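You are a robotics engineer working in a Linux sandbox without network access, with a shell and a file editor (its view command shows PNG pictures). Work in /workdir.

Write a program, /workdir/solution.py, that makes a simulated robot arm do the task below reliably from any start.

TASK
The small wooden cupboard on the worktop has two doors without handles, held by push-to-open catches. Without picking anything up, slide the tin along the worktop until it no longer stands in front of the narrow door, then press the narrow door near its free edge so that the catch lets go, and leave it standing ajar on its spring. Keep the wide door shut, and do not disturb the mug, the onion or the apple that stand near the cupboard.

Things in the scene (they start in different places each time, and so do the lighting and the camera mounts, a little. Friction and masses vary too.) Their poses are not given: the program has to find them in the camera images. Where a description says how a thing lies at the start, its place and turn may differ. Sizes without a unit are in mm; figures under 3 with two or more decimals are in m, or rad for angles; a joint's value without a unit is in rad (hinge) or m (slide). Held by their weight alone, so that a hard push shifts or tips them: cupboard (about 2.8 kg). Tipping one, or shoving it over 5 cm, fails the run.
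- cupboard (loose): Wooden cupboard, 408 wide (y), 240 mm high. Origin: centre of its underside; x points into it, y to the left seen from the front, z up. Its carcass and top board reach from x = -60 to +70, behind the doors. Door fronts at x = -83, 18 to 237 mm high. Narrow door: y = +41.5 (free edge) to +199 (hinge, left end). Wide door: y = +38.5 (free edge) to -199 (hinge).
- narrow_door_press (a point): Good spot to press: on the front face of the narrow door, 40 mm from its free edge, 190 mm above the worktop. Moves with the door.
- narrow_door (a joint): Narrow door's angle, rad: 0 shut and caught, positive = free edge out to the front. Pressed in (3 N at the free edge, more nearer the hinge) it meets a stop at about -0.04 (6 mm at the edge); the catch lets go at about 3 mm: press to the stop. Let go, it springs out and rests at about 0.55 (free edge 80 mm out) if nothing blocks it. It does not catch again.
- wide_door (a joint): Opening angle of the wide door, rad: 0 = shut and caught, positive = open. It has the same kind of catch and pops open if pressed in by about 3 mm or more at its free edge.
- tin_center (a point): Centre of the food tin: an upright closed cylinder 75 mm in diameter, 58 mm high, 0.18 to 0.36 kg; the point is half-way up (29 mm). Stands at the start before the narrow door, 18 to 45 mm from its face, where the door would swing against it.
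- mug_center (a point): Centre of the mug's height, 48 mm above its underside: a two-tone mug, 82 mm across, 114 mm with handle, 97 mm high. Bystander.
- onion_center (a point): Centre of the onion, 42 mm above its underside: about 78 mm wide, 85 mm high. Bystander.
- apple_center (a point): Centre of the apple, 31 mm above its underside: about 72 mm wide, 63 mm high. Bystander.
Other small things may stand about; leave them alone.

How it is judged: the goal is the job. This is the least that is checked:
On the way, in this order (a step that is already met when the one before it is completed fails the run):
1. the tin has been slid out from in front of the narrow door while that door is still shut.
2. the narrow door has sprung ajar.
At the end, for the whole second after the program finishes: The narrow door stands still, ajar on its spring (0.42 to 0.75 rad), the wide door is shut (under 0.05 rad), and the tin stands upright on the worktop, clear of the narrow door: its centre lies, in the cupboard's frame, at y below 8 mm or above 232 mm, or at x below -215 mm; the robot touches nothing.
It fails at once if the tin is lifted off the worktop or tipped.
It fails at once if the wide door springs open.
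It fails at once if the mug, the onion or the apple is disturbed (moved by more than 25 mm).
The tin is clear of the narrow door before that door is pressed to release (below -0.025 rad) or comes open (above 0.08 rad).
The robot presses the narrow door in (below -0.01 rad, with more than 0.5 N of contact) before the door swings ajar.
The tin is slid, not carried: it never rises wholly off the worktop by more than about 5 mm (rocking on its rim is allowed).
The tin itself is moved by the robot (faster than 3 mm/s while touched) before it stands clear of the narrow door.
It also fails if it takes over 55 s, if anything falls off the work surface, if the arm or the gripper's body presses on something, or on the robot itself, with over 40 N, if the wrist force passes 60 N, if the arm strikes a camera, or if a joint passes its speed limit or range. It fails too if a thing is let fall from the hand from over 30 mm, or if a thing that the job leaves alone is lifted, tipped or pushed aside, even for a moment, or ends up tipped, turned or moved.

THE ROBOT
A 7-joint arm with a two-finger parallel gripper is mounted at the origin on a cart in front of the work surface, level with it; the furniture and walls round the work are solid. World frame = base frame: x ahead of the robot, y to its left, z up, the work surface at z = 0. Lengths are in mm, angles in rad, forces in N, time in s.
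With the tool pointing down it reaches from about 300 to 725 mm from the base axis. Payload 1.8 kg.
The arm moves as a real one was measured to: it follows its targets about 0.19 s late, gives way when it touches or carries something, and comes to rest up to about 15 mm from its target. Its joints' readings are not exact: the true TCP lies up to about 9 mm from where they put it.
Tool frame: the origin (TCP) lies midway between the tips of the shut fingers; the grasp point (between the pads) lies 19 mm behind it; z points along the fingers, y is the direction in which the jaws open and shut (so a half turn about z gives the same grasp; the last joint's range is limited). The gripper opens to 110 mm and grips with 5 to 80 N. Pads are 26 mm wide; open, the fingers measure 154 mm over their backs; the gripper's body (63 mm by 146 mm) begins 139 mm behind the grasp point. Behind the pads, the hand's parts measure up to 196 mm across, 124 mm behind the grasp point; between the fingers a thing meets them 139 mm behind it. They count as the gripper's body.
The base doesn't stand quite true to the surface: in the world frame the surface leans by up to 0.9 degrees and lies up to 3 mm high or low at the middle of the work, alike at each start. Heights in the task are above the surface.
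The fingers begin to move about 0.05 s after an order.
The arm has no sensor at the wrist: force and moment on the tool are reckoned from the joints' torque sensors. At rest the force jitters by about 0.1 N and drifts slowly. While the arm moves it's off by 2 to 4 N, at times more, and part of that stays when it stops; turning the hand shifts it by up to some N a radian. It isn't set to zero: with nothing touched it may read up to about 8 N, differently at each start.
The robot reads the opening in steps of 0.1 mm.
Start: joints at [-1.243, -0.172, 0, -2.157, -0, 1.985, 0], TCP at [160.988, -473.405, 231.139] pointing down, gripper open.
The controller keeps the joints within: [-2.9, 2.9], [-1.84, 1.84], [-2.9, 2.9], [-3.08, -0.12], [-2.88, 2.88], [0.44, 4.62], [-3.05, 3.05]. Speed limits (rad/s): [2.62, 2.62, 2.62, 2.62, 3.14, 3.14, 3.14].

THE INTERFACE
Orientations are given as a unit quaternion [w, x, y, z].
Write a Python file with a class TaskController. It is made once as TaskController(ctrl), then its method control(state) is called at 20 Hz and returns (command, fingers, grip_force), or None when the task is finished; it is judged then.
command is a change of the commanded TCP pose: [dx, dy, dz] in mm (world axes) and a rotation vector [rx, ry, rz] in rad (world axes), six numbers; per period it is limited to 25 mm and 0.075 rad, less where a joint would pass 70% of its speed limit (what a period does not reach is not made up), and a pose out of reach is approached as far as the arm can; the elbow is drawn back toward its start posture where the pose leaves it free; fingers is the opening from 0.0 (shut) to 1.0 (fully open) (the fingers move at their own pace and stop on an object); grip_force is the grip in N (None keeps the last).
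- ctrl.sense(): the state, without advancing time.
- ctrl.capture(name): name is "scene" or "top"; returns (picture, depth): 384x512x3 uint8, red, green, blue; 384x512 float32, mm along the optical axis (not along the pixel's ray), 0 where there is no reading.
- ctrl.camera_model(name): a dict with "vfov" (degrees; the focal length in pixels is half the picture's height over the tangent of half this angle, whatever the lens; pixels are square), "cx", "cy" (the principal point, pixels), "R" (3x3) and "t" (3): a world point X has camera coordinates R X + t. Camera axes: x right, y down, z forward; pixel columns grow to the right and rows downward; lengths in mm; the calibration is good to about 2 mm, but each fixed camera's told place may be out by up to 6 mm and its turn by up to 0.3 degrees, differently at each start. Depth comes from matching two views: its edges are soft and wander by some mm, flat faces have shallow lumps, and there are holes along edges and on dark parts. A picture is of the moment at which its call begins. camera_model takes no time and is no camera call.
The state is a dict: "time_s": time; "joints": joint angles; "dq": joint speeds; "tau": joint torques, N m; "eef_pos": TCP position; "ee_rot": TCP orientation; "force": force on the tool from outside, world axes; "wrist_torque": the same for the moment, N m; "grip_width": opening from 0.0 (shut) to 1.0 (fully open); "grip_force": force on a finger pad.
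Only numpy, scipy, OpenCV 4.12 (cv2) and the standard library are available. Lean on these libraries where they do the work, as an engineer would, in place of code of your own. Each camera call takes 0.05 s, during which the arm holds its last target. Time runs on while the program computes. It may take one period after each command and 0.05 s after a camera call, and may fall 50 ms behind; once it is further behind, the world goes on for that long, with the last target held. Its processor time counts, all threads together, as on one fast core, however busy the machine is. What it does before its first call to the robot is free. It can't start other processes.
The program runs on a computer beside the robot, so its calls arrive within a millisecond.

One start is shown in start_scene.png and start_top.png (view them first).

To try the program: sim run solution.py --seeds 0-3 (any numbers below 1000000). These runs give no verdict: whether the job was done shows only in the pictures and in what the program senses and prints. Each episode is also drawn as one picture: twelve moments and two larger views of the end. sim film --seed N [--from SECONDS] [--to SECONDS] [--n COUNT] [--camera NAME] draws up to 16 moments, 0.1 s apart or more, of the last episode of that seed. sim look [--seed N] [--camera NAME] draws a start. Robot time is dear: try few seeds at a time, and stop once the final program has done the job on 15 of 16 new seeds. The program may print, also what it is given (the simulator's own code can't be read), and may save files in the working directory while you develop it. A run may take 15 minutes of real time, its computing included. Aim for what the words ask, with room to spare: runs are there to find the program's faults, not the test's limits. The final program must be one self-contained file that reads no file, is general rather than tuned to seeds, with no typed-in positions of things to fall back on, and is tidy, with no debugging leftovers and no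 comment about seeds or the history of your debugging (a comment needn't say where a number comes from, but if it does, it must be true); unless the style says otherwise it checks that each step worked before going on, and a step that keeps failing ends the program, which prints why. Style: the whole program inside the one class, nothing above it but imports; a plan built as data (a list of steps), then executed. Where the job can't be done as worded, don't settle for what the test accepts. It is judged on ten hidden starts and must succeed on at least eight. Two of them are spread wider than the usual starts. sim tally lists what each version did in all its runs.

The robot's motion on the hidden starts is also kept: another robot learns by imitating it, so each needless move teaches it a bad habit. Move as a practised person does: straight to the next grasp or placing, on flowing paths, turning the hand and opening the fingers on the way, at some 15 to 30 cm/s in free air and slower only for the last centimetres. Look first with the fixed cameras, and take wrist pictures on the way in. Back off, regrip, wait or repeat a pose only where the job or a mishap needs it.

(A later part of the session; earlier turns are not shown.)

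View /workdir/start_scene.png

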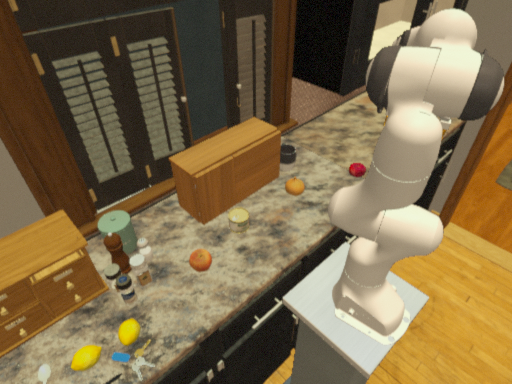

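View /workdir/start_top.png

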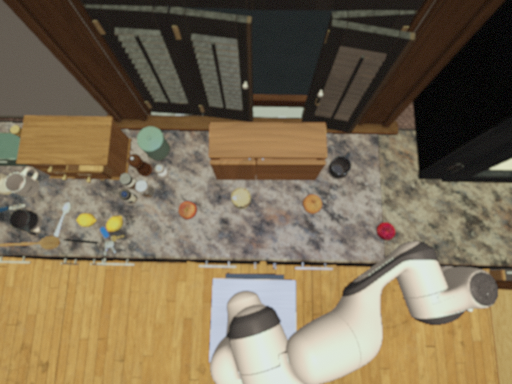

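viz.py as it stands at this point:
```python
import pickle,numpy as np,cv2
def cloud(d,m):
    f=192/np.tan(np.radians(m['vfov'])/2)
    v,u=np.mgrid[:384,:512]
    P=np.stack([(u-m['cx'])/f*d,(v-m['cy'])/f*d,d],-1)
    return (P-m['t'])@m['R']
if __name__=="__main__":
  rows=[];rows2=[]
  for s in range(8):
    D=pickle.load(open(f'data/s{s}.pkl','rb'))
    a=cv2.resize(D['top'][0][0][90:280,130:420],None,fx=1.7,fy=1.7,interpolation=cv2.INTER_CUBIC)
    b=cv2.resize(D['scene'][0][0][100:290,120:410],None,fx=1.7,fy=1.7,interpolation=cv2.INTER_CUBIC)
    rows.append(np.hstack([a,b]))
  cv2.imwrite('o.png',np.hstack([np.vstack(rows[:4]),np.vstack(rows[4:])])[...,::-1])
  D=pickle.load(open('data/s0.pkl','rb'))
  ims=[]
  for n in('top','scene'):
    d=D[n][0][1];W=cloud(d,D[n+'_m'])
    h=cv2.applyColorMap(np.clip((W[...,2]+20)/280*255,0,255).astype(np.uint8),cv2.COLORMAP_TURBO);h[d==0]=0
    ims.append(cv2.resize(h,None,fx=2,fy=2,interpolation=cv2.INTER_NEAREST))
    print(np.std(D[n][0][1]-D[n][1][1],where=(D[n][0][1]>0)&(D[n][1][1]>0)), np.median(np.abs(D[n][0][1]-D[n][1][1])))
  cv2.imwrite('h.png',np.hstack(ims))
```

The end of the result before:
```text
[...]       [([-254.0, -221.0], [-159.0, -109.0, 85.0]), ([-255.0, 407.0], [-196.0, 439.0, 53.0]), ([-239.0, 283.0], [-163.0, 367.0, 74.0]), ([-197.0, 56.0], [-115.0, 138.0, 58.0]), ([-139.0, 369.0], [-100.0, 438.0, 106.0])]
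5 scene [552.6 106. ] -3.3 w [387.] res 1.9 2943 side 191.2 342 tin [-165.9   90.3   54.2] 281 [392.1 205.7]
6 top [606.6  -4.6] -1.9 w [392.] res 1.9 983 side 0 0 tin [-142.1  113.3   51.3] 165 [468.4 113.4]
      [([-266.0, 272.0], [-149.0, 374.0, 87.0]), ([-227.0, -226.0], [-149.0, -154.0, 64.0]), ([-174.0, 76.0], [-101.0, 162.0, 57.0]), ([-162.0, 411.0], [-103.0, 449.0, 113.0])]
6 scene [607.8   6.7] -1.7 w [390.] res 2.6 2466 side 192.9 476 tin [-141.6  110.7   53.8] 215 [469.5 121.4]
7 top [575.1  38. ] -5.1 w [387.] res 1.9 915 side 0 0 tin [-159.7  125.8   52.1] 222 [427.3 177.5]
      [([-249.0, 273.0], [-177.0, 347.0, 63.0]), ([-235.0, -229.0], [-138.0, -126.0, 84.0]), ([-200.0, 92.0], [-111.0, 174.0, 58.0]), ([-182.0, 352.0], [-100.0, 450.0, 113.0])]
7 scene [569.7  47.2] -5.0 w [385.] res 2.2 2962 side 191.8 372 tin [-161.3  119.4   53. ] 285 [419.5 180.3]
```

```bash
cd /workdir; cat > exp1.py <<'E'
import numpy as np, pickle
from scipy.spatial.transform import Rotation as Ro
class TaskController:
    def __init__(s, ctrl):
        s.c=ctrl; s.log=[]; s.ims={}; s.g=s.run()
    def control(s, st):
        s.st=st
        return next(s.g,None)
    def ori(s,yaw,tilt):
        return Ro.from_euler('y',-tilt,degrees=True)*Ro.from_euler('z',yaw,degrees=True)*Ro.from_matrix([[0,-1,0],[-1,0,0],[0,0,-1.]])
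    def go(s,p,R,f,T,hold=0):
        p0,R0=s.p.copy(),s.R;rv=(R*R0.inv()).as_rotvec();n=int(T*20)
        for i in range(1,n+1+hold):
            u=min(i/n,1);u=u*u*(3-2*u)
            pn=p0+u*(np.array(p)-p0);Rn=Ro.from_rotvec(u*rv)*R0
            c=np.r_[pn-s.p,(Rn*s.R.inv()).as_rotvec()];s.p,s.R=pn,Rn
            s.log.append((s.st,s.p.copy(),s.R.as_quat()))
            yield c,f,20
    def snap(s,k):
        s.ims[k]={n:[s.c.capture(n) for _ in range(3)] for n in('scene','top')};s.ims[k]['st']=s.c.sense()
    def run(s):
        s.p=s.st['eef_pos'].copy();s.R=Ro.from_quat(s.st['ee_rot'],scalar_first=True)
        yield from s.go([350,-200,300],s.ori(30,0),1,1.8)
        yield from s.go([330,250,330],s.ori(47,0),1,2.2,12);s.snap(1.0)
        for f in (.45,.0):
            yield from s.go(s.p,s.R,f,1.2);s.snap(f)
        yield from s.go([380,150,200],s.ori(0,12),.4,1.5,12);s.snap('a')
        yield from s.go([380,100,40],s.ori(0,12),.4,1.2,12);s.snap('b')
        yield from s.go([380,-30,40],s.ori(0,12),.4,1.6,12);s.snap('c')
        yield from s.go([420,40,180],s.ori(0,25),0,1.2,12);s.snap('d')
        for i in range(30):
            yield from s.go(s.p+[1,0,0],s.R,0,.05)
        yield from s.go(s.p,s.R,0,.5)
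        pickle.dump((s.log,s.ims,{n:s.c.camera_model(n) for n in('scene','top')}),open('data/exp1.pkl','wb'))
E
sim run exp1.py --seeds 4; python3 -c "import matplotlib; print(matplotlib.__version__)"
```

```text
seed 4: ran (20.42 s, 0.12 s of it while the program computed)
  peaks (forces smoothed over 0.04 s; joint_speed as a share of its limit): {'wrist_N': 1.12, 'joint_speed': 0.23}
seed 4 drawn, picture: /workdir/pics/film_9_4.png
1 run
Traceback (most recent call last):
  File "<string>", line 1, in <module>
    import matplotlib; print(matplotlib.__version__)
    ^^^^^^^^^^^^^^^^^
ModuleNotFoundError: No module named 'matplotlib'
```

```bash
cd /workdir; cat > v3.py <<'E'
import pickle,numpy as np,cv2
from scipy.spatial.transform import Rotation as Ro
from viz import cloud
np.set_printoptions(suppress=True,linewidth=200,precision=1)
log,ims,M=pickle.load(open('data/exp1.pkl','rb'))
for st,p,q in log[::4]+log[-40:]:
    print('%.2f'%st['time_s'],p,st['eef_pos']-p,np.degrees((Ro.from_quat(st['ee_rot'],scalar_first=True)*Ro.from_quat(q).inv()).as_rotvec()),st['force'],round(st['grip_width'],2),np.round(st['joints'][3],2))
rows=[];rows2=[]
for k,v in ims.items():
    st=v['st'];m=M['scene'];c=m['R']@(st['eef_pos']+[0,0,80])+m['t'];f=192/np.tan(np.radians(m['vfov'])/2);u,w=int(c[0]/c[2]*f+m['cx']),int(c[1]/c[2]*f+m['cy'])
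    im=np.mean([x[0] for x in v['scene']],0).astype(np.uint8)
    rows.append(cv2.resize(cv2.getRectSubPix(im,(140,160),(u,w)),None,fx=3.4,fy=3.4,interpolation=cv2.INTER_CUBIC))
    P=np.vstack([cloud(x[1],m)[x[1]>0] for x in v['scene']]);T=(P-st['eef_pos'])@Ro.from_quat(st['ee_rot'],scalar_first=True).as_matrix()
    T=T[(abs(T[:,0])<60)&(abs(T[:,1])<118)&(T[:,2]<20)&(T[:,2]>-250)]
    o=np.zeros((544,476,3),np.uint8);o[((T[:,2]+250)*2).astype(int),((T[:,1]+119)*2).astype(int)]=255
    o[::-1][43::40,::3,2]=255;o[::3,38::40,2]=255
    rows2.append(o)
cv2.imwrite('o.png',np.vstack([np.hstack(rows[:4]),np.hstack(rows2[:4]),np.hstack(rows[3:7])])[...,::-1])
E
python3 v3.py
```

View /workdir/o.png

View /workdir/pics/film_9_4.png

```text
0.00 [ 161.7 -473.3  232.2] [-0.4 -0.6 -0.2] [-0. -0. -0.] [-4.6 -1.1 -1. ] 1.0 -2.16
0.20 [ 171.2 -459.5  235.6] [ -9.6 -14.3  -3.6] [-0.   0.  -0.5] [-5.  -1.5 -0.8] 1.0 -2.16
0.40 [ 190.7 -431.1  242.6] [-21.3 -39.5  -9.8] [-0.1  0.1 -0.8] [-4.6 -1.5 -1.8] 1.0 -2.16
0.60 [ 217.3 -392.6  252.2] [-27.8 -58.6 -14.4] [-0.3  0.4 -1. ] [-3.2 -1.4 -1.8] 1.0 -2.18
0.80 [ 247.8 -348.4  263.2] [-29.3 -65.4 -14.7] [-0.2  0.5 -1.1] [-3.2 -0.9 -1.7] 1.0 -2.22
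1.00 [ 279.  -303.   274.4] [-28.6 -65.  -13.1] [-0.3  0.5 -1.1] [-2.8  0.  -0.5] 1.0 -2.26
1.20 [ 307.9 -261.1  284.8] [-25.8 -59.4 -11.4] [-0.4  0.4 -0.9] [-3.3 -1.3 -1.9] 1.0 -2.29
1.40 [ 331.4 -227.   293.3] [-20.3 -49.2  -9. ] [-0.7  0.3 -0.6] [-3.6 -1.3  0.1] 1.0 -2.29
1.60 [ 346.3 -205.4  298.7] [-12.5 -34.2  -7.6] [-0.9  0.1 -0.1] [-3.6 -1.  -0.7] 1.0 -2.29
1.80 [ 350.  -199.3  300. ] [ -2.1 -16.1  -5.8] [-1.1  0.1  0.6] [-2.8 -0.9 -0.9] 1.0 -2.29
2.00 [ 349.3 -183.9  301.1] [  4.6 -21.7  -5.4] [-1.1 -0.   0.3] [-2.8 -1.3 -1.3] 1.0 -2.29
2.20 [ 347.8 -151.2  303.3] [  7.2 -44.   -6.5] [-0.7  0.2 -0.5] [-3.7 -1.6 -0.9] 1.0 -2.29
2.40 [ 345.8 -105.4  306.3] [ 11.2 -62.1  -4.7] [-0.4  0.5 -1.1] [-2.3 -2.6 -0.6] 1.0 -2.29
2.60 [343.4 -50.4 310. ] [ 13.8 -71.3  -3.4] [-0.1  0.5 -1.5] [-2.9 -1.9 -0.1] 1.0 -2.32
2.80 [340.7   9.7 314. ] [ 14.6 -74.8  -2.8] [-0.2  0.5 -1.6] [-1.3 -1.8 -0.3] 1.0 -2.34
3.00 [338.   70.7 318. ] [ 14.2 -74.5  -2.6] [-0.5  0.2 -1.7] [-2.6 -2.4 -1.2] 1.0 -2.35
3.20 [335.4 128.8 321.9] [ 12.6 -71.3  -5.2] [-0.6 -0.3 -1.7] [-1.5 -2.  -1. ] 1.0 -2.35
3.40 [333.1 179.7 325.3] [  8.1 -65.3  -7.4] [-0.9 -0.8 -1.6] [-1.1 -1.9 -1. ] 1.0 -2.34
3.60 [331.4 219.5 328. ] [  3.4 -55.2  -5.1] [-1.1 -1.2 -1.2] [-1.  -1.2 -0.5] 1.0 -2.3
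3.80 [330.3 244.  329.6] [ -1.3 -38.   -3.2] [-0.8 -0.8 -0.7] [-2.6 -1.4 -0.4] 1.0 -2.24
4.00 [330. 250. 330.] [ -5.6 -13.5  -1.8] [0.1 0.1 0. ] [-2.1 -2.  -1.1] 1.0 -2.2
4.20 [330. 250. 330.] [-5.9 -1.7 -2.1] [0.2 0.5 0.4] [-2.2 -2.4 -0.4] 1.0 -2.18
4.40 [330. 250. 330.] [-5.  -2.1 -2.1] [0.2 0.8 0.4] [-2.1 -2.5 -0.5] 1.0 -2.18
4.60 [330. 250. 330.] [-4.8 -2.7 -1.8] [0.3 0.9 0.4] [-2.1 -1.9 -0.9] 1.0 -2.18
5.10 [330. 250. 330.] [-5.3 -1.9 -2.1] [0.2 1.  0.4] [-1.6 -1.1 -0.8] 0.59 -2.18
5.30 [330. 250. 330.] [-5.2 -2.3 -1.4] [0.2 0.9 0.4] [-1.5 -1.3 -0.5] 0.45 -2.18
5.50 [330. 250. 330.] [-5.2 -2.3 -1.2] [0.2 1.  0.4] [-1.5 -1.1 -0.6] 0.45 -2.18
5.70 [330. 250. 330.] [-5.3 -2.2 -1.2] [0.2 1.  0.4] [-1.5 -1.  -0.8] 0.45 -2.18
5.90 [330. 250. 330.] [-5.3 -2.1 -1.2] [0.2 1.  0.4] [-1.6 -0.9 -0.7] 0.45 -2.18
6.10 [330. 250. 330.] [-5.3 -2.1 -1.2] [0.2 1.  0.4] [-1.6 -0.8 -1.1] 0.45 -2.18
6.60 [330. 250. 330.] [-5.5 -1.9 -1.4] [0.2 1.1 0.4] [-1.8 -1.6  0.1] 0.08 -2.18
6.80 [330. 250. 330.] [-5.4 -2.1 -1.1] [0.2 1.1 0.4] [-1.3 -1.9 -0. ] 0.0 -2.18
7.00 [330. 250. 330.] [-5.4 -2.1 -1.1] [0.2 1.1 0.4] [-1.2 -2.2 -0.2] 0.0 -2.18
7.20 [330. 250. 330.] [-5.4 -2.1 -1.1] [0.2 1.1 0.4] [-0.9 -2.2 -0. ] 0.0 -2.18
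7.40 [330. 250. 330.] [-5.4 -2.1 -1.1] [0.2 1.1 0.4] [-0.7 -2.  -0. ] 0.0 -2.18
7.60 [330.2 249.7 329.6] [-5.6 -1.8 -0.6] [0.2 1.1 0.6] [-0.8 -1.9 -0.4] 0.0 -2.18
8.10 [333.7 242.6 320.4] [-8.7  5.4  8.6] [-0.1  1.9  3.7] [-1.3 -1.3 -1.2] 0.34 -2.18
8.30 [340.8 228.4 301.9] [-9.  17.4 23.5] [-0.5  2.9  7.7] [-3.6  0.3  1.2] 0.4 -2.19
8.50 [350.  209.9 277.9] [-7.5 27.8 29.2] [-0.7  3.9 10.6] [-2.7 -0.1 -0.3] 0.4 -2.25
8.70 [360.  190.1 252.1] [-7.5 32.  30. ] [-0.8  4.5 11.9] [-3.2 -0.3  0.3] 0.4 -2.35
8.90 [369.2 171.6 228.1] [-7.2 30.2 27.9] [-0.7  4.4 11.5] [-2.8 -0.1  1.1] 0.4 -2.46
9.10 [376.3 157.4 209.6] [-6.2 24.5 21. ] [-0.3  3.9  9.4] [-3.4  0.6  0.6] 0.4 -2.56
9.30 [379.8 150.3 200.4] [-4.  15.4  9.6] [0.2 3.1 5.7] [-4.7 -0.2 -1.1] 0.4 -2.63
9.50 [380. 150. 200.] [-2.1  6.6 -1.8] [0.5 2.3 1.9] [-4.2  0.5 -0.9] 0.4 -2.67
9.70 [380. 150. 200.] [-2.   4.6 -3.2] [0.5 2.1 0.9] [-3.   0.2 -0.8] 0.4 -2.68
9.90 [380. 150. 200.] [-1.2  3.9 -1.9] [0.4 1.9 0.6] [-3.4  0.1 -1.3] 0.4 -2.68
10.40 [380.  147.9 193.1] [-0.7  4.8  5.2] [0.2 1.7 0.5] [-4.   1.1 -1.2] 0.4 -2.68
10.60 [380.  139.7 167.1] [ 0.1 11.7 27.9] [0.1 1.5 0.5] [-4.3  2.2  0.3] 0.4 -2.69
10.80 [380.  128.1 130. ] [ 0.3 16.4 46.2] [0.3 0.8 0.3] [-3.3  0.5  0.6] 0.4 -2.74
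11.00 [380.  115.8  90.6] [-0.6 18.6 50.5] [0.5 0.4 0.1] [-4.4  0.6 -0.2] 0.4 -2.82
11.20 [380.  105.6  57.9] [-1.5 16.3 43.3] [ 0.5  0.2 -0.4] [-3.8  0.5 -0.3] 0.4 -2.89
11.40 [380.  100.3  40.8] [-2.5 10.3 25.9] [ 0.4  0.3 -0.7] [-4.2  1.1 -1.6] 0.4 -2.93
11.60 [380. 100.  40.] [-3.6  3.9  4.4] [ 0.3  0.7 -0.8] [-4.   0.3 -2.1] 0.4 -2.95
11.80 [380. 100.  40.] [-4.7  2.7 -2.2] [ 0.2  1.1 -0.8] [-2.5  1.3 -0.9] 0.4 -2.95
12.00 [380. 100.  40.] [-4.4  2.8 -2.1] [ 0.2  1.1 -0.7] [-2.4  1.  -0.9] 0.4 -2.95
12.50 [380.   96.8  40. ] [-4.4  6.  -2.1] [ 0.2  1.1 -0.7] [-2.4  1.2 -0.8] 0.4 -2.95
12.70 [380.   84.1  40. ] [-4.1 17.5 -2.1] [ 0.2  1.1 -0.8] [-3.3  1.7 -0.1] 0.4 -2.95
12.90 [380.   64.5  40. ] [-1.5 27.2 -2. ] [ 0.2  1.1 -0.8] [-4.4  2.2 -1.4] 0.4 -2.95
13.10 [380.   41.1  40. ] [ 0.8 31.3 -3.3] [ 0.2  1.4 -0.9] [-4.3  1.9 -1.1] 0.4 -2.95
13.30 [380.   16.9  40. ] [ 1.5 31.4 -4.9] [ 0.2  1.6 -0.9] [-3.   1.8 -0.7] 0.4 -2.96
13.50 [380.   -4.9  40. ] [ 1.8 28.2 -4.9] [ 0.2  1.6 -0.9] [-4.8  1.2 -1.5] 0.4 -2.97
13.70 [380.  -21.5  40. ] [ 1.9 21.8 -4.4] [ 0.2  1.5 -0.9] [-4.2  1.8 -2.1] 0.4 -2.97
13.90 [380.  -29.6  40. ] [ 1.6 12.3 -4.3] [ 0.2  1.5 -0.9] [-3.9  1.9 -1.2] 0.4 -2.97
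14.10 [380. -30.  40.] [ 0.9  3.2 -4.5] [ 0.2  1.5 -0.9] [-3.8  0.6 -0.5] 0.4 -2.97
14.30 [380. -30.  40.] [ 0.8  2.1 -4.5] [ 0.2  1.5 -0.8] [-3.6  1.7 -1.2] 0.4 -2.97
14.50 [380. -30.  40.] [ 0.8  2.1 -4.5] [ 0.2  1.5 -0.8] [-3.7  1.8 -1.1] 0.4 -2.97
15.00 [381.7 -27.   46. ] [ -0.9  -0.9 -10.5] [ 0.2  2.  -0.8] [-3.6  1.7 -1.2] 0.32 -2.97
15.20 [388.2 -15.6  68.8] [ -5.  -11.9 -30.1] [ 0.2  3.7 -0.7] [-4.2  0.2 -2.1] 0.01 -2.97
15.40 [397.5   0.6 101.3] [ -2.1 -20.7 -45.2] [0.1 4.2 0.2] [-5.8  0.1 -2.4] 0.0 -2.97
15.60 [407.3  17.9 135.7] [ -0.3 -23.2 -49.2] [-0.1  4.4  0.5] [-4.5  0.7 -1.8] 0.0 -2.97
15.80 [415.5  32.2 164.3] [  0.9 -19.7 -41.7] [-0.3  3.7  0.7] [-4.5  0.9 -1. ] 0.0 -2.97
16.00 [419.8  39.6 179.3] [  2.9 -12.1 -25.3] [-0.5  1.9  0.8] [-4.1  0.6 -3.2] 0.0 -2.97
16.20 [420.  40. 180.] [ 6.  -4.2 -6.6] [-0.5 -0.1  0.9] [-5.8  0.7 -3.5] 0.0 -2.97
16.40 [420.  40. 180.] [ 6.5 -3.3 -2.1] [-0.5 -0.5  0.8] [-5.6 -1.1 -3.3] 0.0 -2.97
16.60 [420.  40. 180.] [ 6.4 -3.3 -2.2] [-0.5 -0.5  0.8] [-5.3 -0.6 -3.3] 0.0 -2.97
17.10 [423.  40. 180.] [ 3.4 -3.3 -2.2] [-0.5 -0.5  0.8] [-5.4 -0.7 -3.5] 0.0 -2.97
17.30 [427.  40. 180.] [-0.6 -3.3 -2.2] [-0.5 -0.5  0.8] [-5.3 -0.6 -3.4] 0.0 -2.97
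17.50 [431.  40. 180.] [-3.9 -3.3 -1.5] [-0.5 -0.6  0.8] [-4.3 -0.1 -3.3] 0.0 -2.97
17.70 [435.  40. 180.] [-5.7 -3.3 -0.7] [-0.6 -0.5  0.8] [-4.2  1.  -2.9] 0.0 -2.96
17.90 [439.  40. 180.] [-7.  -3.3 -0.9] [-0.6 -0.2  0.8] [-4.6  1.1 -2.2] 0.0 -2.95
18.10 [443.  40. 180.] [-8.1 -3.3 -1.1] [-0.7  0.   0.7] [-4.6  0.  -2.2] 0.0 -2.94
18.30 [447.  40. 180.] [-9.2 -3.3 -1.4] [-0.7  0.3  0.7] [-4.7 -0.8 -2.8] 0.0 -2.92
18.50 [450.  40. 180.] [-9.1 -3.2 -1.4] [-0.8  0.5  0.7] [-4.8 -0.3 -2.3] 0.0 -2.91
18.70 [450.  40. 180.] [-5.8 -2.9 -1.6] [-0.8  0.6  0.7] [-5.9 -0.3 -2.7] 0.0 -2.9
18.90 [450.  40. 180.] [-4.9 -2.9 -2.2] [-0.8  0.7  0.7] [-5.7 -0.1 -1.7] 0.0 -2.9
16.70 [421.  40. 180.] [ 5.4 -3.3 -2.2] [-0.5 -0.5  0.8] [-5.3 -0.7 -3.4] 0.0 -2.97
17.05 [422.  40. 180.] [ 4.4 -3.3 -2.1] [-0.5 -0.5  0.8] [-5.2 -0.7 -3.3] 0.0 -2.97
17.10 [423.  40. 180.] [ 3.4 -3.3 -2.2] [-0.5 -0.5  0.8] [-5.4 -0.7 -3.5] 0.0 -2.97
17.15 [424.  40. 180.] [ 2.4 -3.3 -2.2] [-0.5 -0.5  0.8] [-5.3 -0.7 -3.4] 0.0 -2.97
17.20 [425.  40. 180.] [ 1.4 -3.3 -2.2] [-0.5 -0.5  0.8] [-5.4 -0.6 -3.4] 0.0 -2.97
17.25 [426.  40. 180.] [ 0.4 -3.3 -2.2] [-0.5 -0.5  0.8] [-5.2 -0.7 -3.4] 0.0 -2.97
17.30 [427.  40. 180.] [-0.6 -3.3 -2.2] [-0.5 -0.5  0.8] [-5.3 -0.6 -3.4] 0.0 -2.97
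17.35 [428.  40. 180.] [-1.6 -3.3 -2.1] [-0.5 -0.5  0.8] [-5.4 -0.5 -3.4] 0.0 -2.97
17.40 [429.  40. 180.] [-2.5 -3.3 -2. ] [-0.5 -0.5  0.8] [-4.9 -0.6 -3.3] 0.0 -2.97
17.45 [430.  40. 180.] [-3.3 -3.3 -1.8] [-0.5 -0.5  0.8] [-4.7 -0.3 -3.3] 0.0 -2.97
17.50 [431.  40. 180.] [-3.9 -3.3 -1.5] [-0.5 -0.6  0.8] [-4.3 -0.1 -3.3] 0.0 -2.97
17.55 [432.  40. 180.] [-4.5 -3.3 -1.2] [-0.5 -0.6  0.8] [-4.5  0.2 -3.3] 0.0 -2.97
17.60 [433.  40. 180.] [-4.9 -3.3 -1. ] [-0.5 -0.6  0.8] [-4.6  0.4 -2.8] 0.0 -2.96
17.65 [434.  40. 180.] [-5.3 -3.3 -0.8] [-0.5 -0.5  0.8] [-4.4  0.7 -2.8] 0.0 -2.96
17.70 [435.  40. 180.] [-5.7 -3.3 -0.7] [-0.6 -0.5  0.8] [-4.2  1.  -2.9] 0.0 -2.96
17.75 [436.  40. 180.] [-6.  -3.3 -0.7] [-0.6 -0.4  0.8] [-4.3  0.6 -3. ] 0.0 -2.96
17.80 [437.  40. 180.] [-6.3 -3.3 -0.7] [-0.6 -0.4  0.8] [-4.4  0.9 -2.6] 0.0 -2.95
17.85 [438.  40. 180.] [-6.7 -3.3 -0.8] [-0.6 -0.3  0.8] [-4.8  1.2 -2.2] 0.0 -2.95
17.90 [439.  40. 180.] [-7.  -3.3 -0.9] [-0.6 -0.2  0.8] [-4.6  1.1 -2.2] 0.0 -2.95
17.95 [440.  40. 180.] [-7.2 -3.3 -0.9] [-0.6 -0.2  0.8] [-4.8  1.1 -2.2] 0.0 -2.95
18.00 [441.  40. 180.] [-7.5 -3.3 -1. ] [-0.6 -0.1  0.8] [-5.1  0.9 -2.5] 0.0 -2.94
18.05 [442.  40. 180.] [-7.8 -3.3 -1.1] [-0.7 -0.   0.8] [-5.3  0.  -1.6] 0.0 -2.94
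18.10 [443.  40. 180.] [-8.1 -3.3 -1.1] [-0.7  0.   0.7] [-4.6  0.  -2.2] 0.0 -2.94
18.15 [444.  40. 180.] [-8.4 -3.3 -1.2] [-0.7  0.1  0.7] [-4.3  0.1 -1.9] 0.0 -2.93
18.20 [445.  40. 180.] [-8.6 -3.3 -1.3] [-0.7  0.2  0.7] [-4.5 -0.7 -1.9] 0.0 -2.93
18.25 [446.  40. 180.] [-8.9 -3.3 -1.3] [-0.7  0.2  0.7] [-4.5 -0.5 -2.1] 0.0 -2.93
18.30 [447.  40. 180.] [-9.2 -3.3 -1.4] [-0.7  0.3  0.7] [-4.7 -0.8 -2.8] 0.0 -2.92
18.35 [448.  40. 180.] [-9.4 -3.3 -1.4] [-0.7  0.3  0.7] [-3.4 -1.  -2.7] 0.0 -2.92
18.40 [449.  40. 180.] [-9.7 -3.3 -1.4] [-0.8  0.4  0.7] [-4.  -0.7 -2.3] 0.0 -2.92
18.45 [450.  40. 180.] [-9.9 -3.3 -1.5] [-0.8  0.5  0.7] [-4.5 -0.2 -2.2] 0.0 -2.91
18.50 [450.  40. 180.] [-9.1 -3.2 -1.4] [-0.8  0.5  0.7] [-4.8 -0.3 -2.3] 0.0 -2.91
18.55 [450.  40. 180.] [-8.1 -3.1 -1.4] [-0.8  0.5  0.7] [-4.9 -0.8 -2.2] 0.0 -2.91
18.60 [450.  40. 180.] [-7.2 -3.  -1.4] [-0.8  0.5  0.7] [-4.8 -0.6 -2.6] 0.0 -2.91
18.65 [450.  40. 180.] [-6.4 -3.  -1.4] [-0.8  0.5  0.7] [-5.4 -0.6 -2.4] 0.0 -2.9
18.70 [450.  40. 180.] [-5.8 -2.9 -1.6] [-0.8  0.6  0.7] [-5.9 -0.3 -2.7] 0.0 -2.9
18.75 [450.  40. 180.] [-5.4 -2.9 -1.7] [-0.8  0.6  0.7] [-5.9 -0.  -2. ] 0.0 -2.9
18.80 [450.  40. 180.] [-5.1 -2.9 -1.9] [-0.8  0.6  0.7] [-5.5  0.4 -2.1] 0.0 -2.9
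18.85 [450.  40. 180.] [-4.9 -2.9 -2.1] [-0.8  0.7  0.7] [-5.8  0.4 -2.1] 0.0 -2.9
18.90 [450.  40. 180.] [-4.9 -2.9 -2.2] [-0.8  0.7  0.7] [-5.7 -0.1 -1.7] 0.0 -2.9
18.95 [450.  40. 180.] [-4.8 -2.9 -2.3] [-0.8  0.7  0.7] [-5.6  0.1 -1.7] 0.0 -2.9
```

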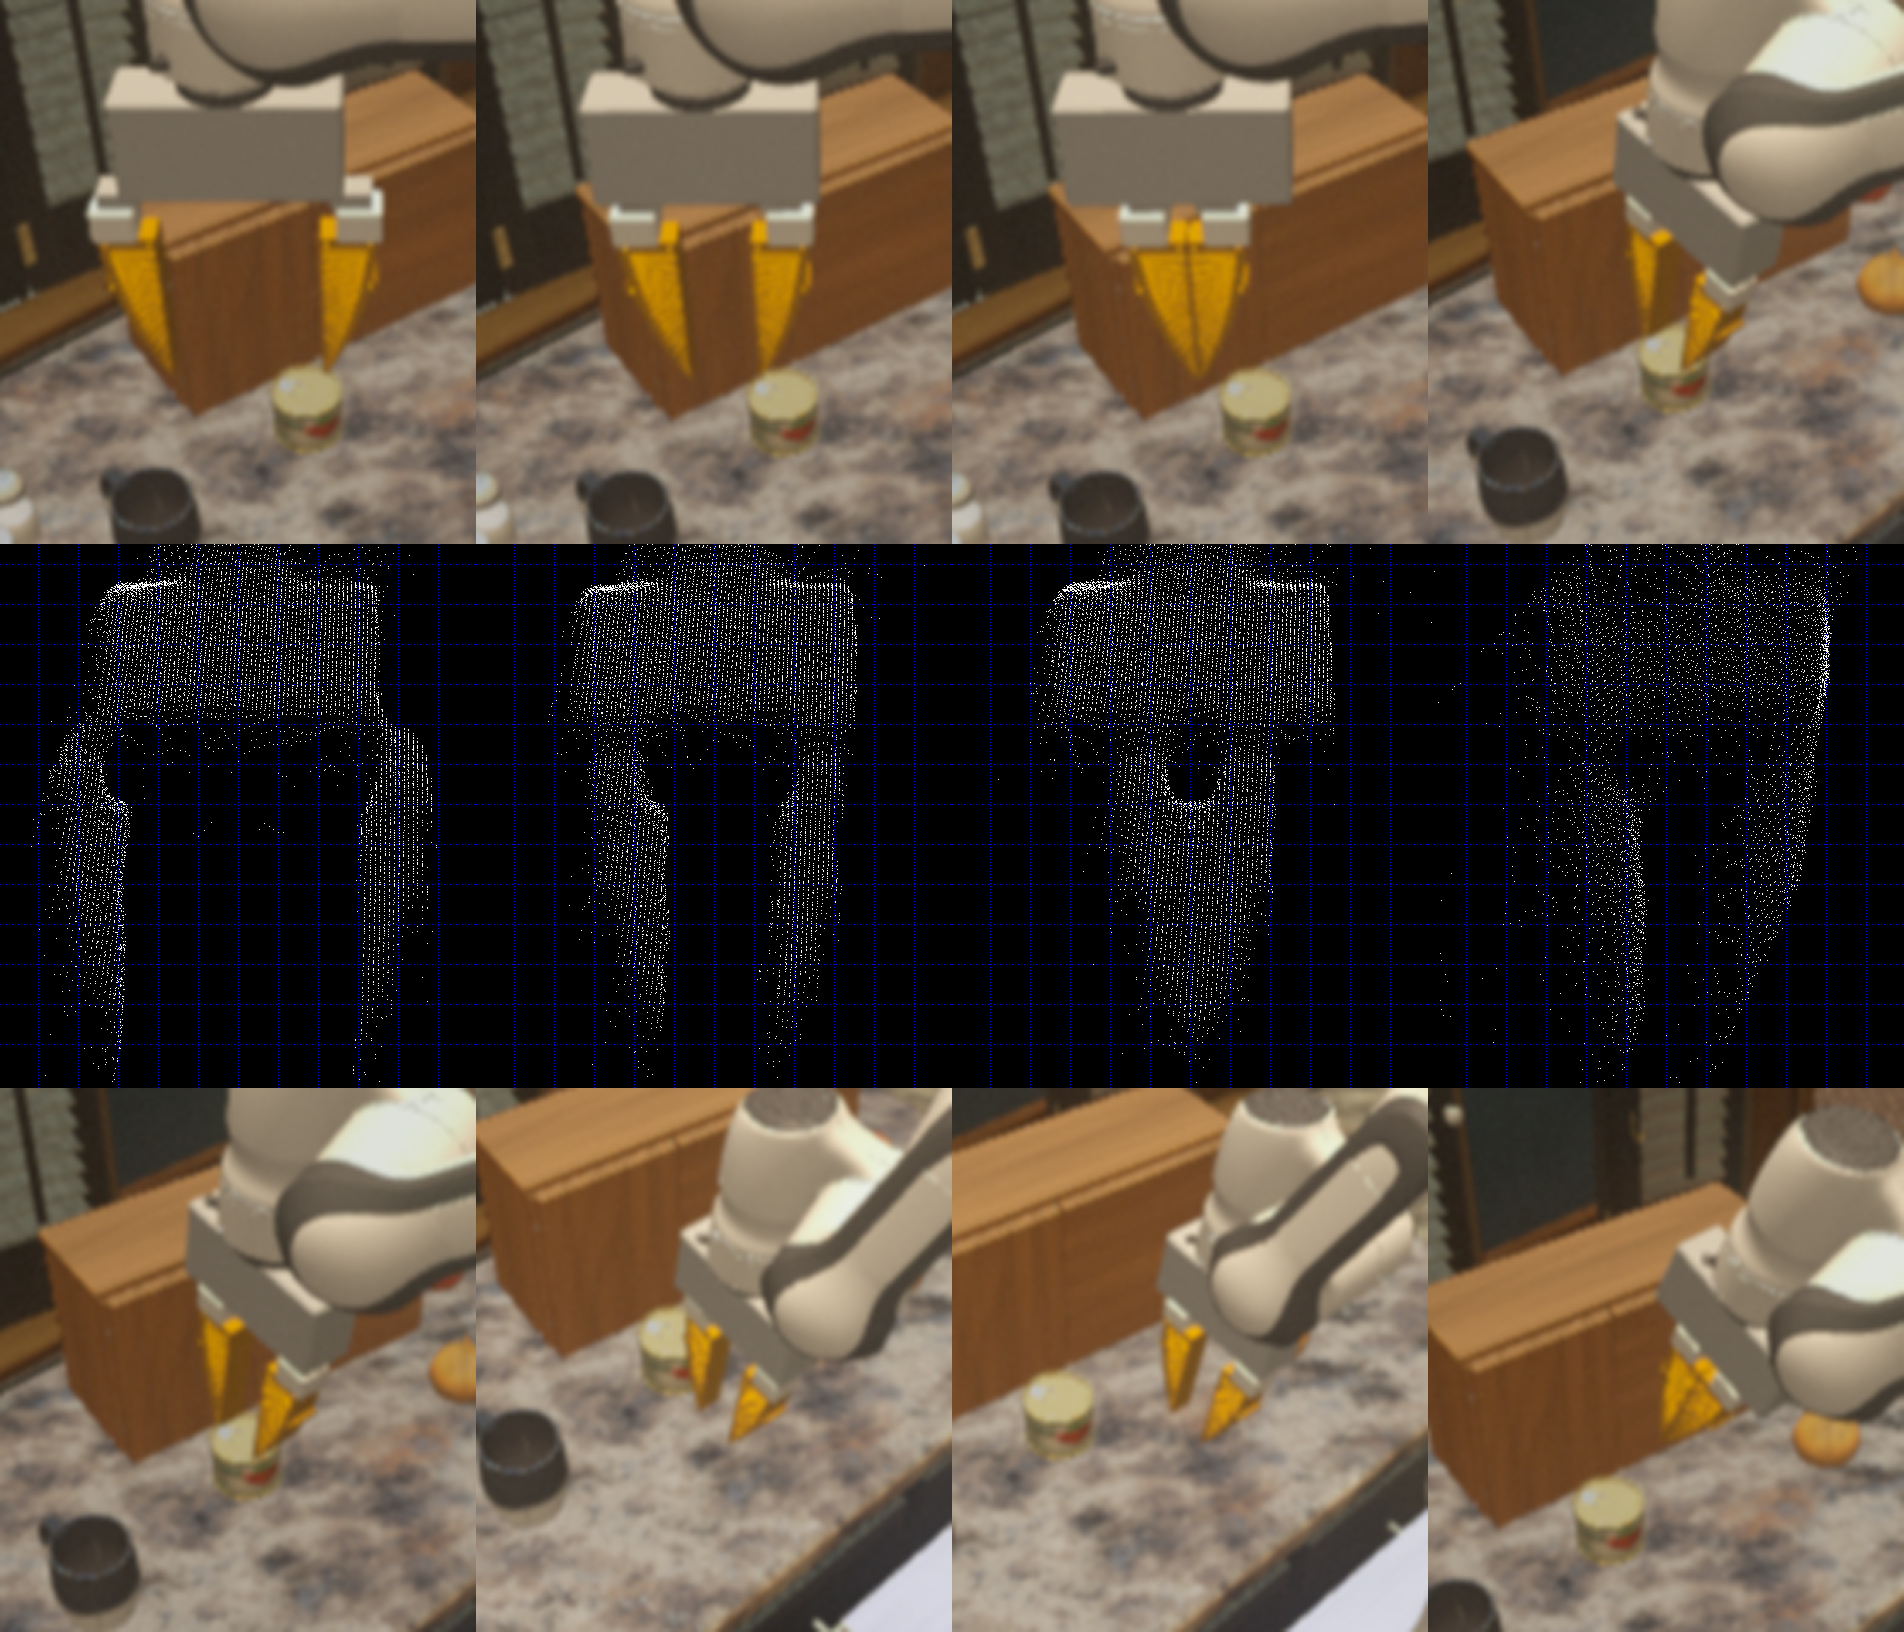

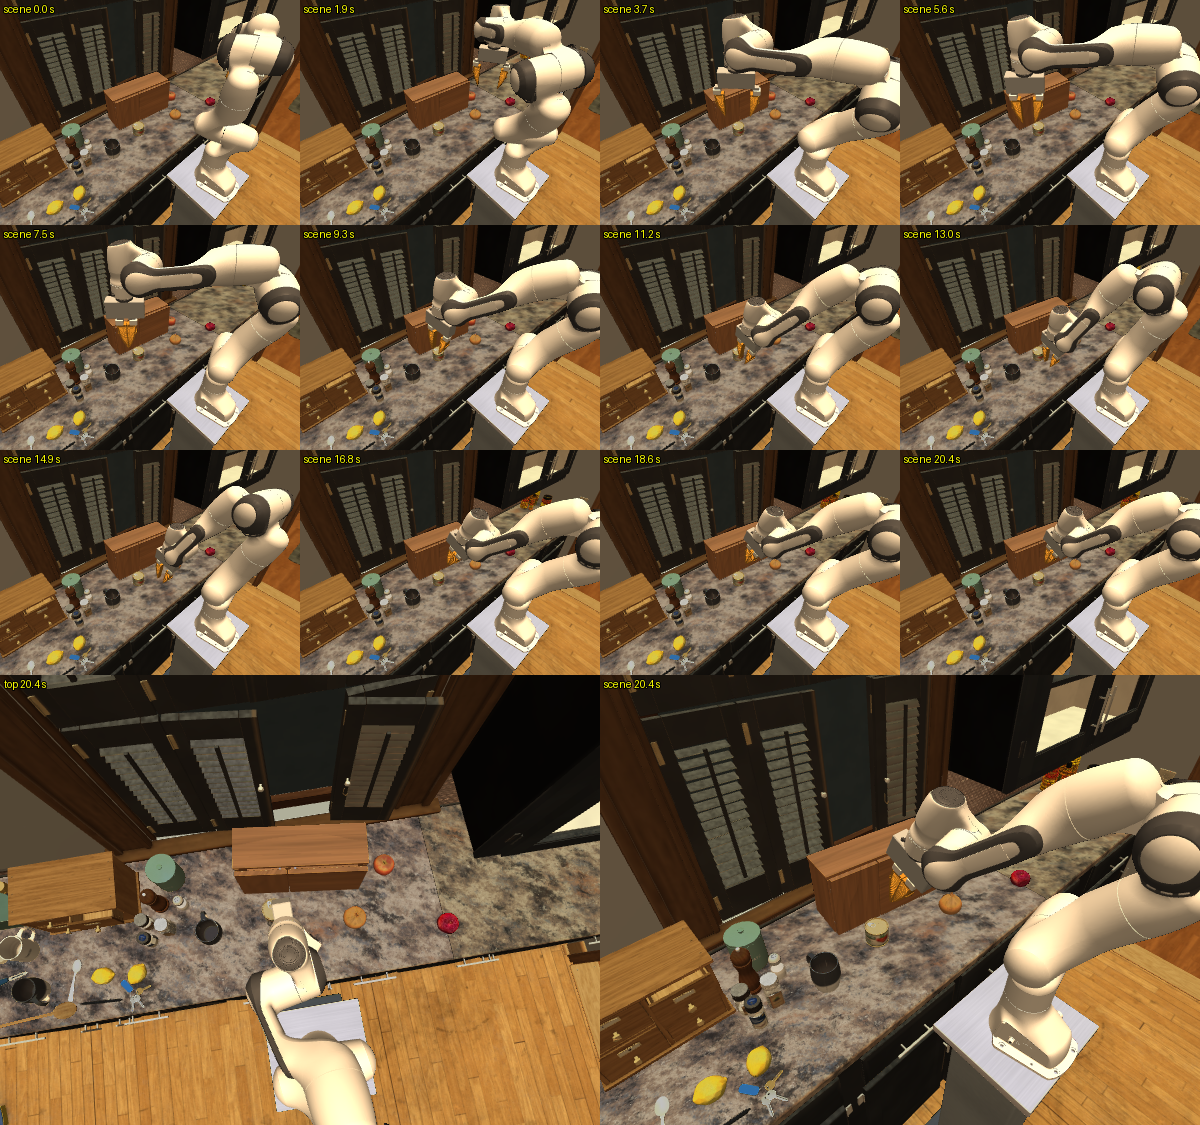

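```bash
cd /workdir; cat > lag.py <<'E'
import pickle,numpy as np
log,ims,M=pickle.load(open('data/exp1.pkl','rb'))
t=np.array([l[0]['time_s'] for l in log]);P=np.array([l[1] for l in log]);X=np.array([l[0]['eef_pos'] for l in log])
res=[]
for d in range(0,4):
  for a in np.arange(.2,1.01,.05):
    for b in (.4,.5,.6,.7,.8,1):
        y=P[0].copy();z=y.copy();Y=[]
        for i in range(len(P)):
            Y.append(z.copy());y+=a*(P[max(i-d,0)]-y);z+=b*(y-z)
        e=X-np.array(Y);res.append((np.sqrt((e**2).mean()),np.diff(e,axis=0).std(),d,round(a,2),b))
for r in sorted(res)[:6]:print(r)
print([r for r in sorted(res) if r[4]==1][:3])
for r in sorted(res,key=lambda r:r[1])[:4]:print(r)
E
python3 lag.py
```

```text
(np.float64(4.120103859641066), np.float64(0.41020712926605757), 3, np.float64(0.65), 0.6)
(np.float64(4.124718166780002), np.float64(0.4109943477715275), 3, np.float64(0.85), 0.5)
(np.float64(4.127226529408307), np.float64(0.4122929301634846), 3, np.float64(0.55), 0.7)
(np.float64(4.131079826849168), np.float64(0.41344550894601634), 3, np.float64(0.5), 0.8)
(np.float64(4.131079826849168), np.float64(0.41344550894601684), 3, np.float64(0.8), 0.5)
(np.float64(4.131802309568156), np.float64(0.40776587257323565), 3, np.float64(0.7), 0.6)
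[(np.float64(4.134383949773569), np.float64(0.4147964676248016), 3, np.float64(0.45), 1), (np.float64(4.182997203764154), np.float64(0.41101392125988695), 3, np.float64(0.5), 1), (np.float64(4.295967764347586), np.float64(0.4354914920129462), 3, np.float64(0.4), 1)]
(np.float64(4.131802309568157), np.float64(0.40776587257323565), 3, np.float64(0.6), 0.7)
(np.float64(4.131802309568156), np.float64(0.40776587257323565), 3, np.float64(0.7), 0.6)
(np.float64(4.174299575507998), np.float64(0.4082751675540161), 3, np.float64(0.75), 0.6)
(np.float64(4.143104206707705), np.float64(0.4083815992378022), 3, np.float64(0.55), 0.8)
```

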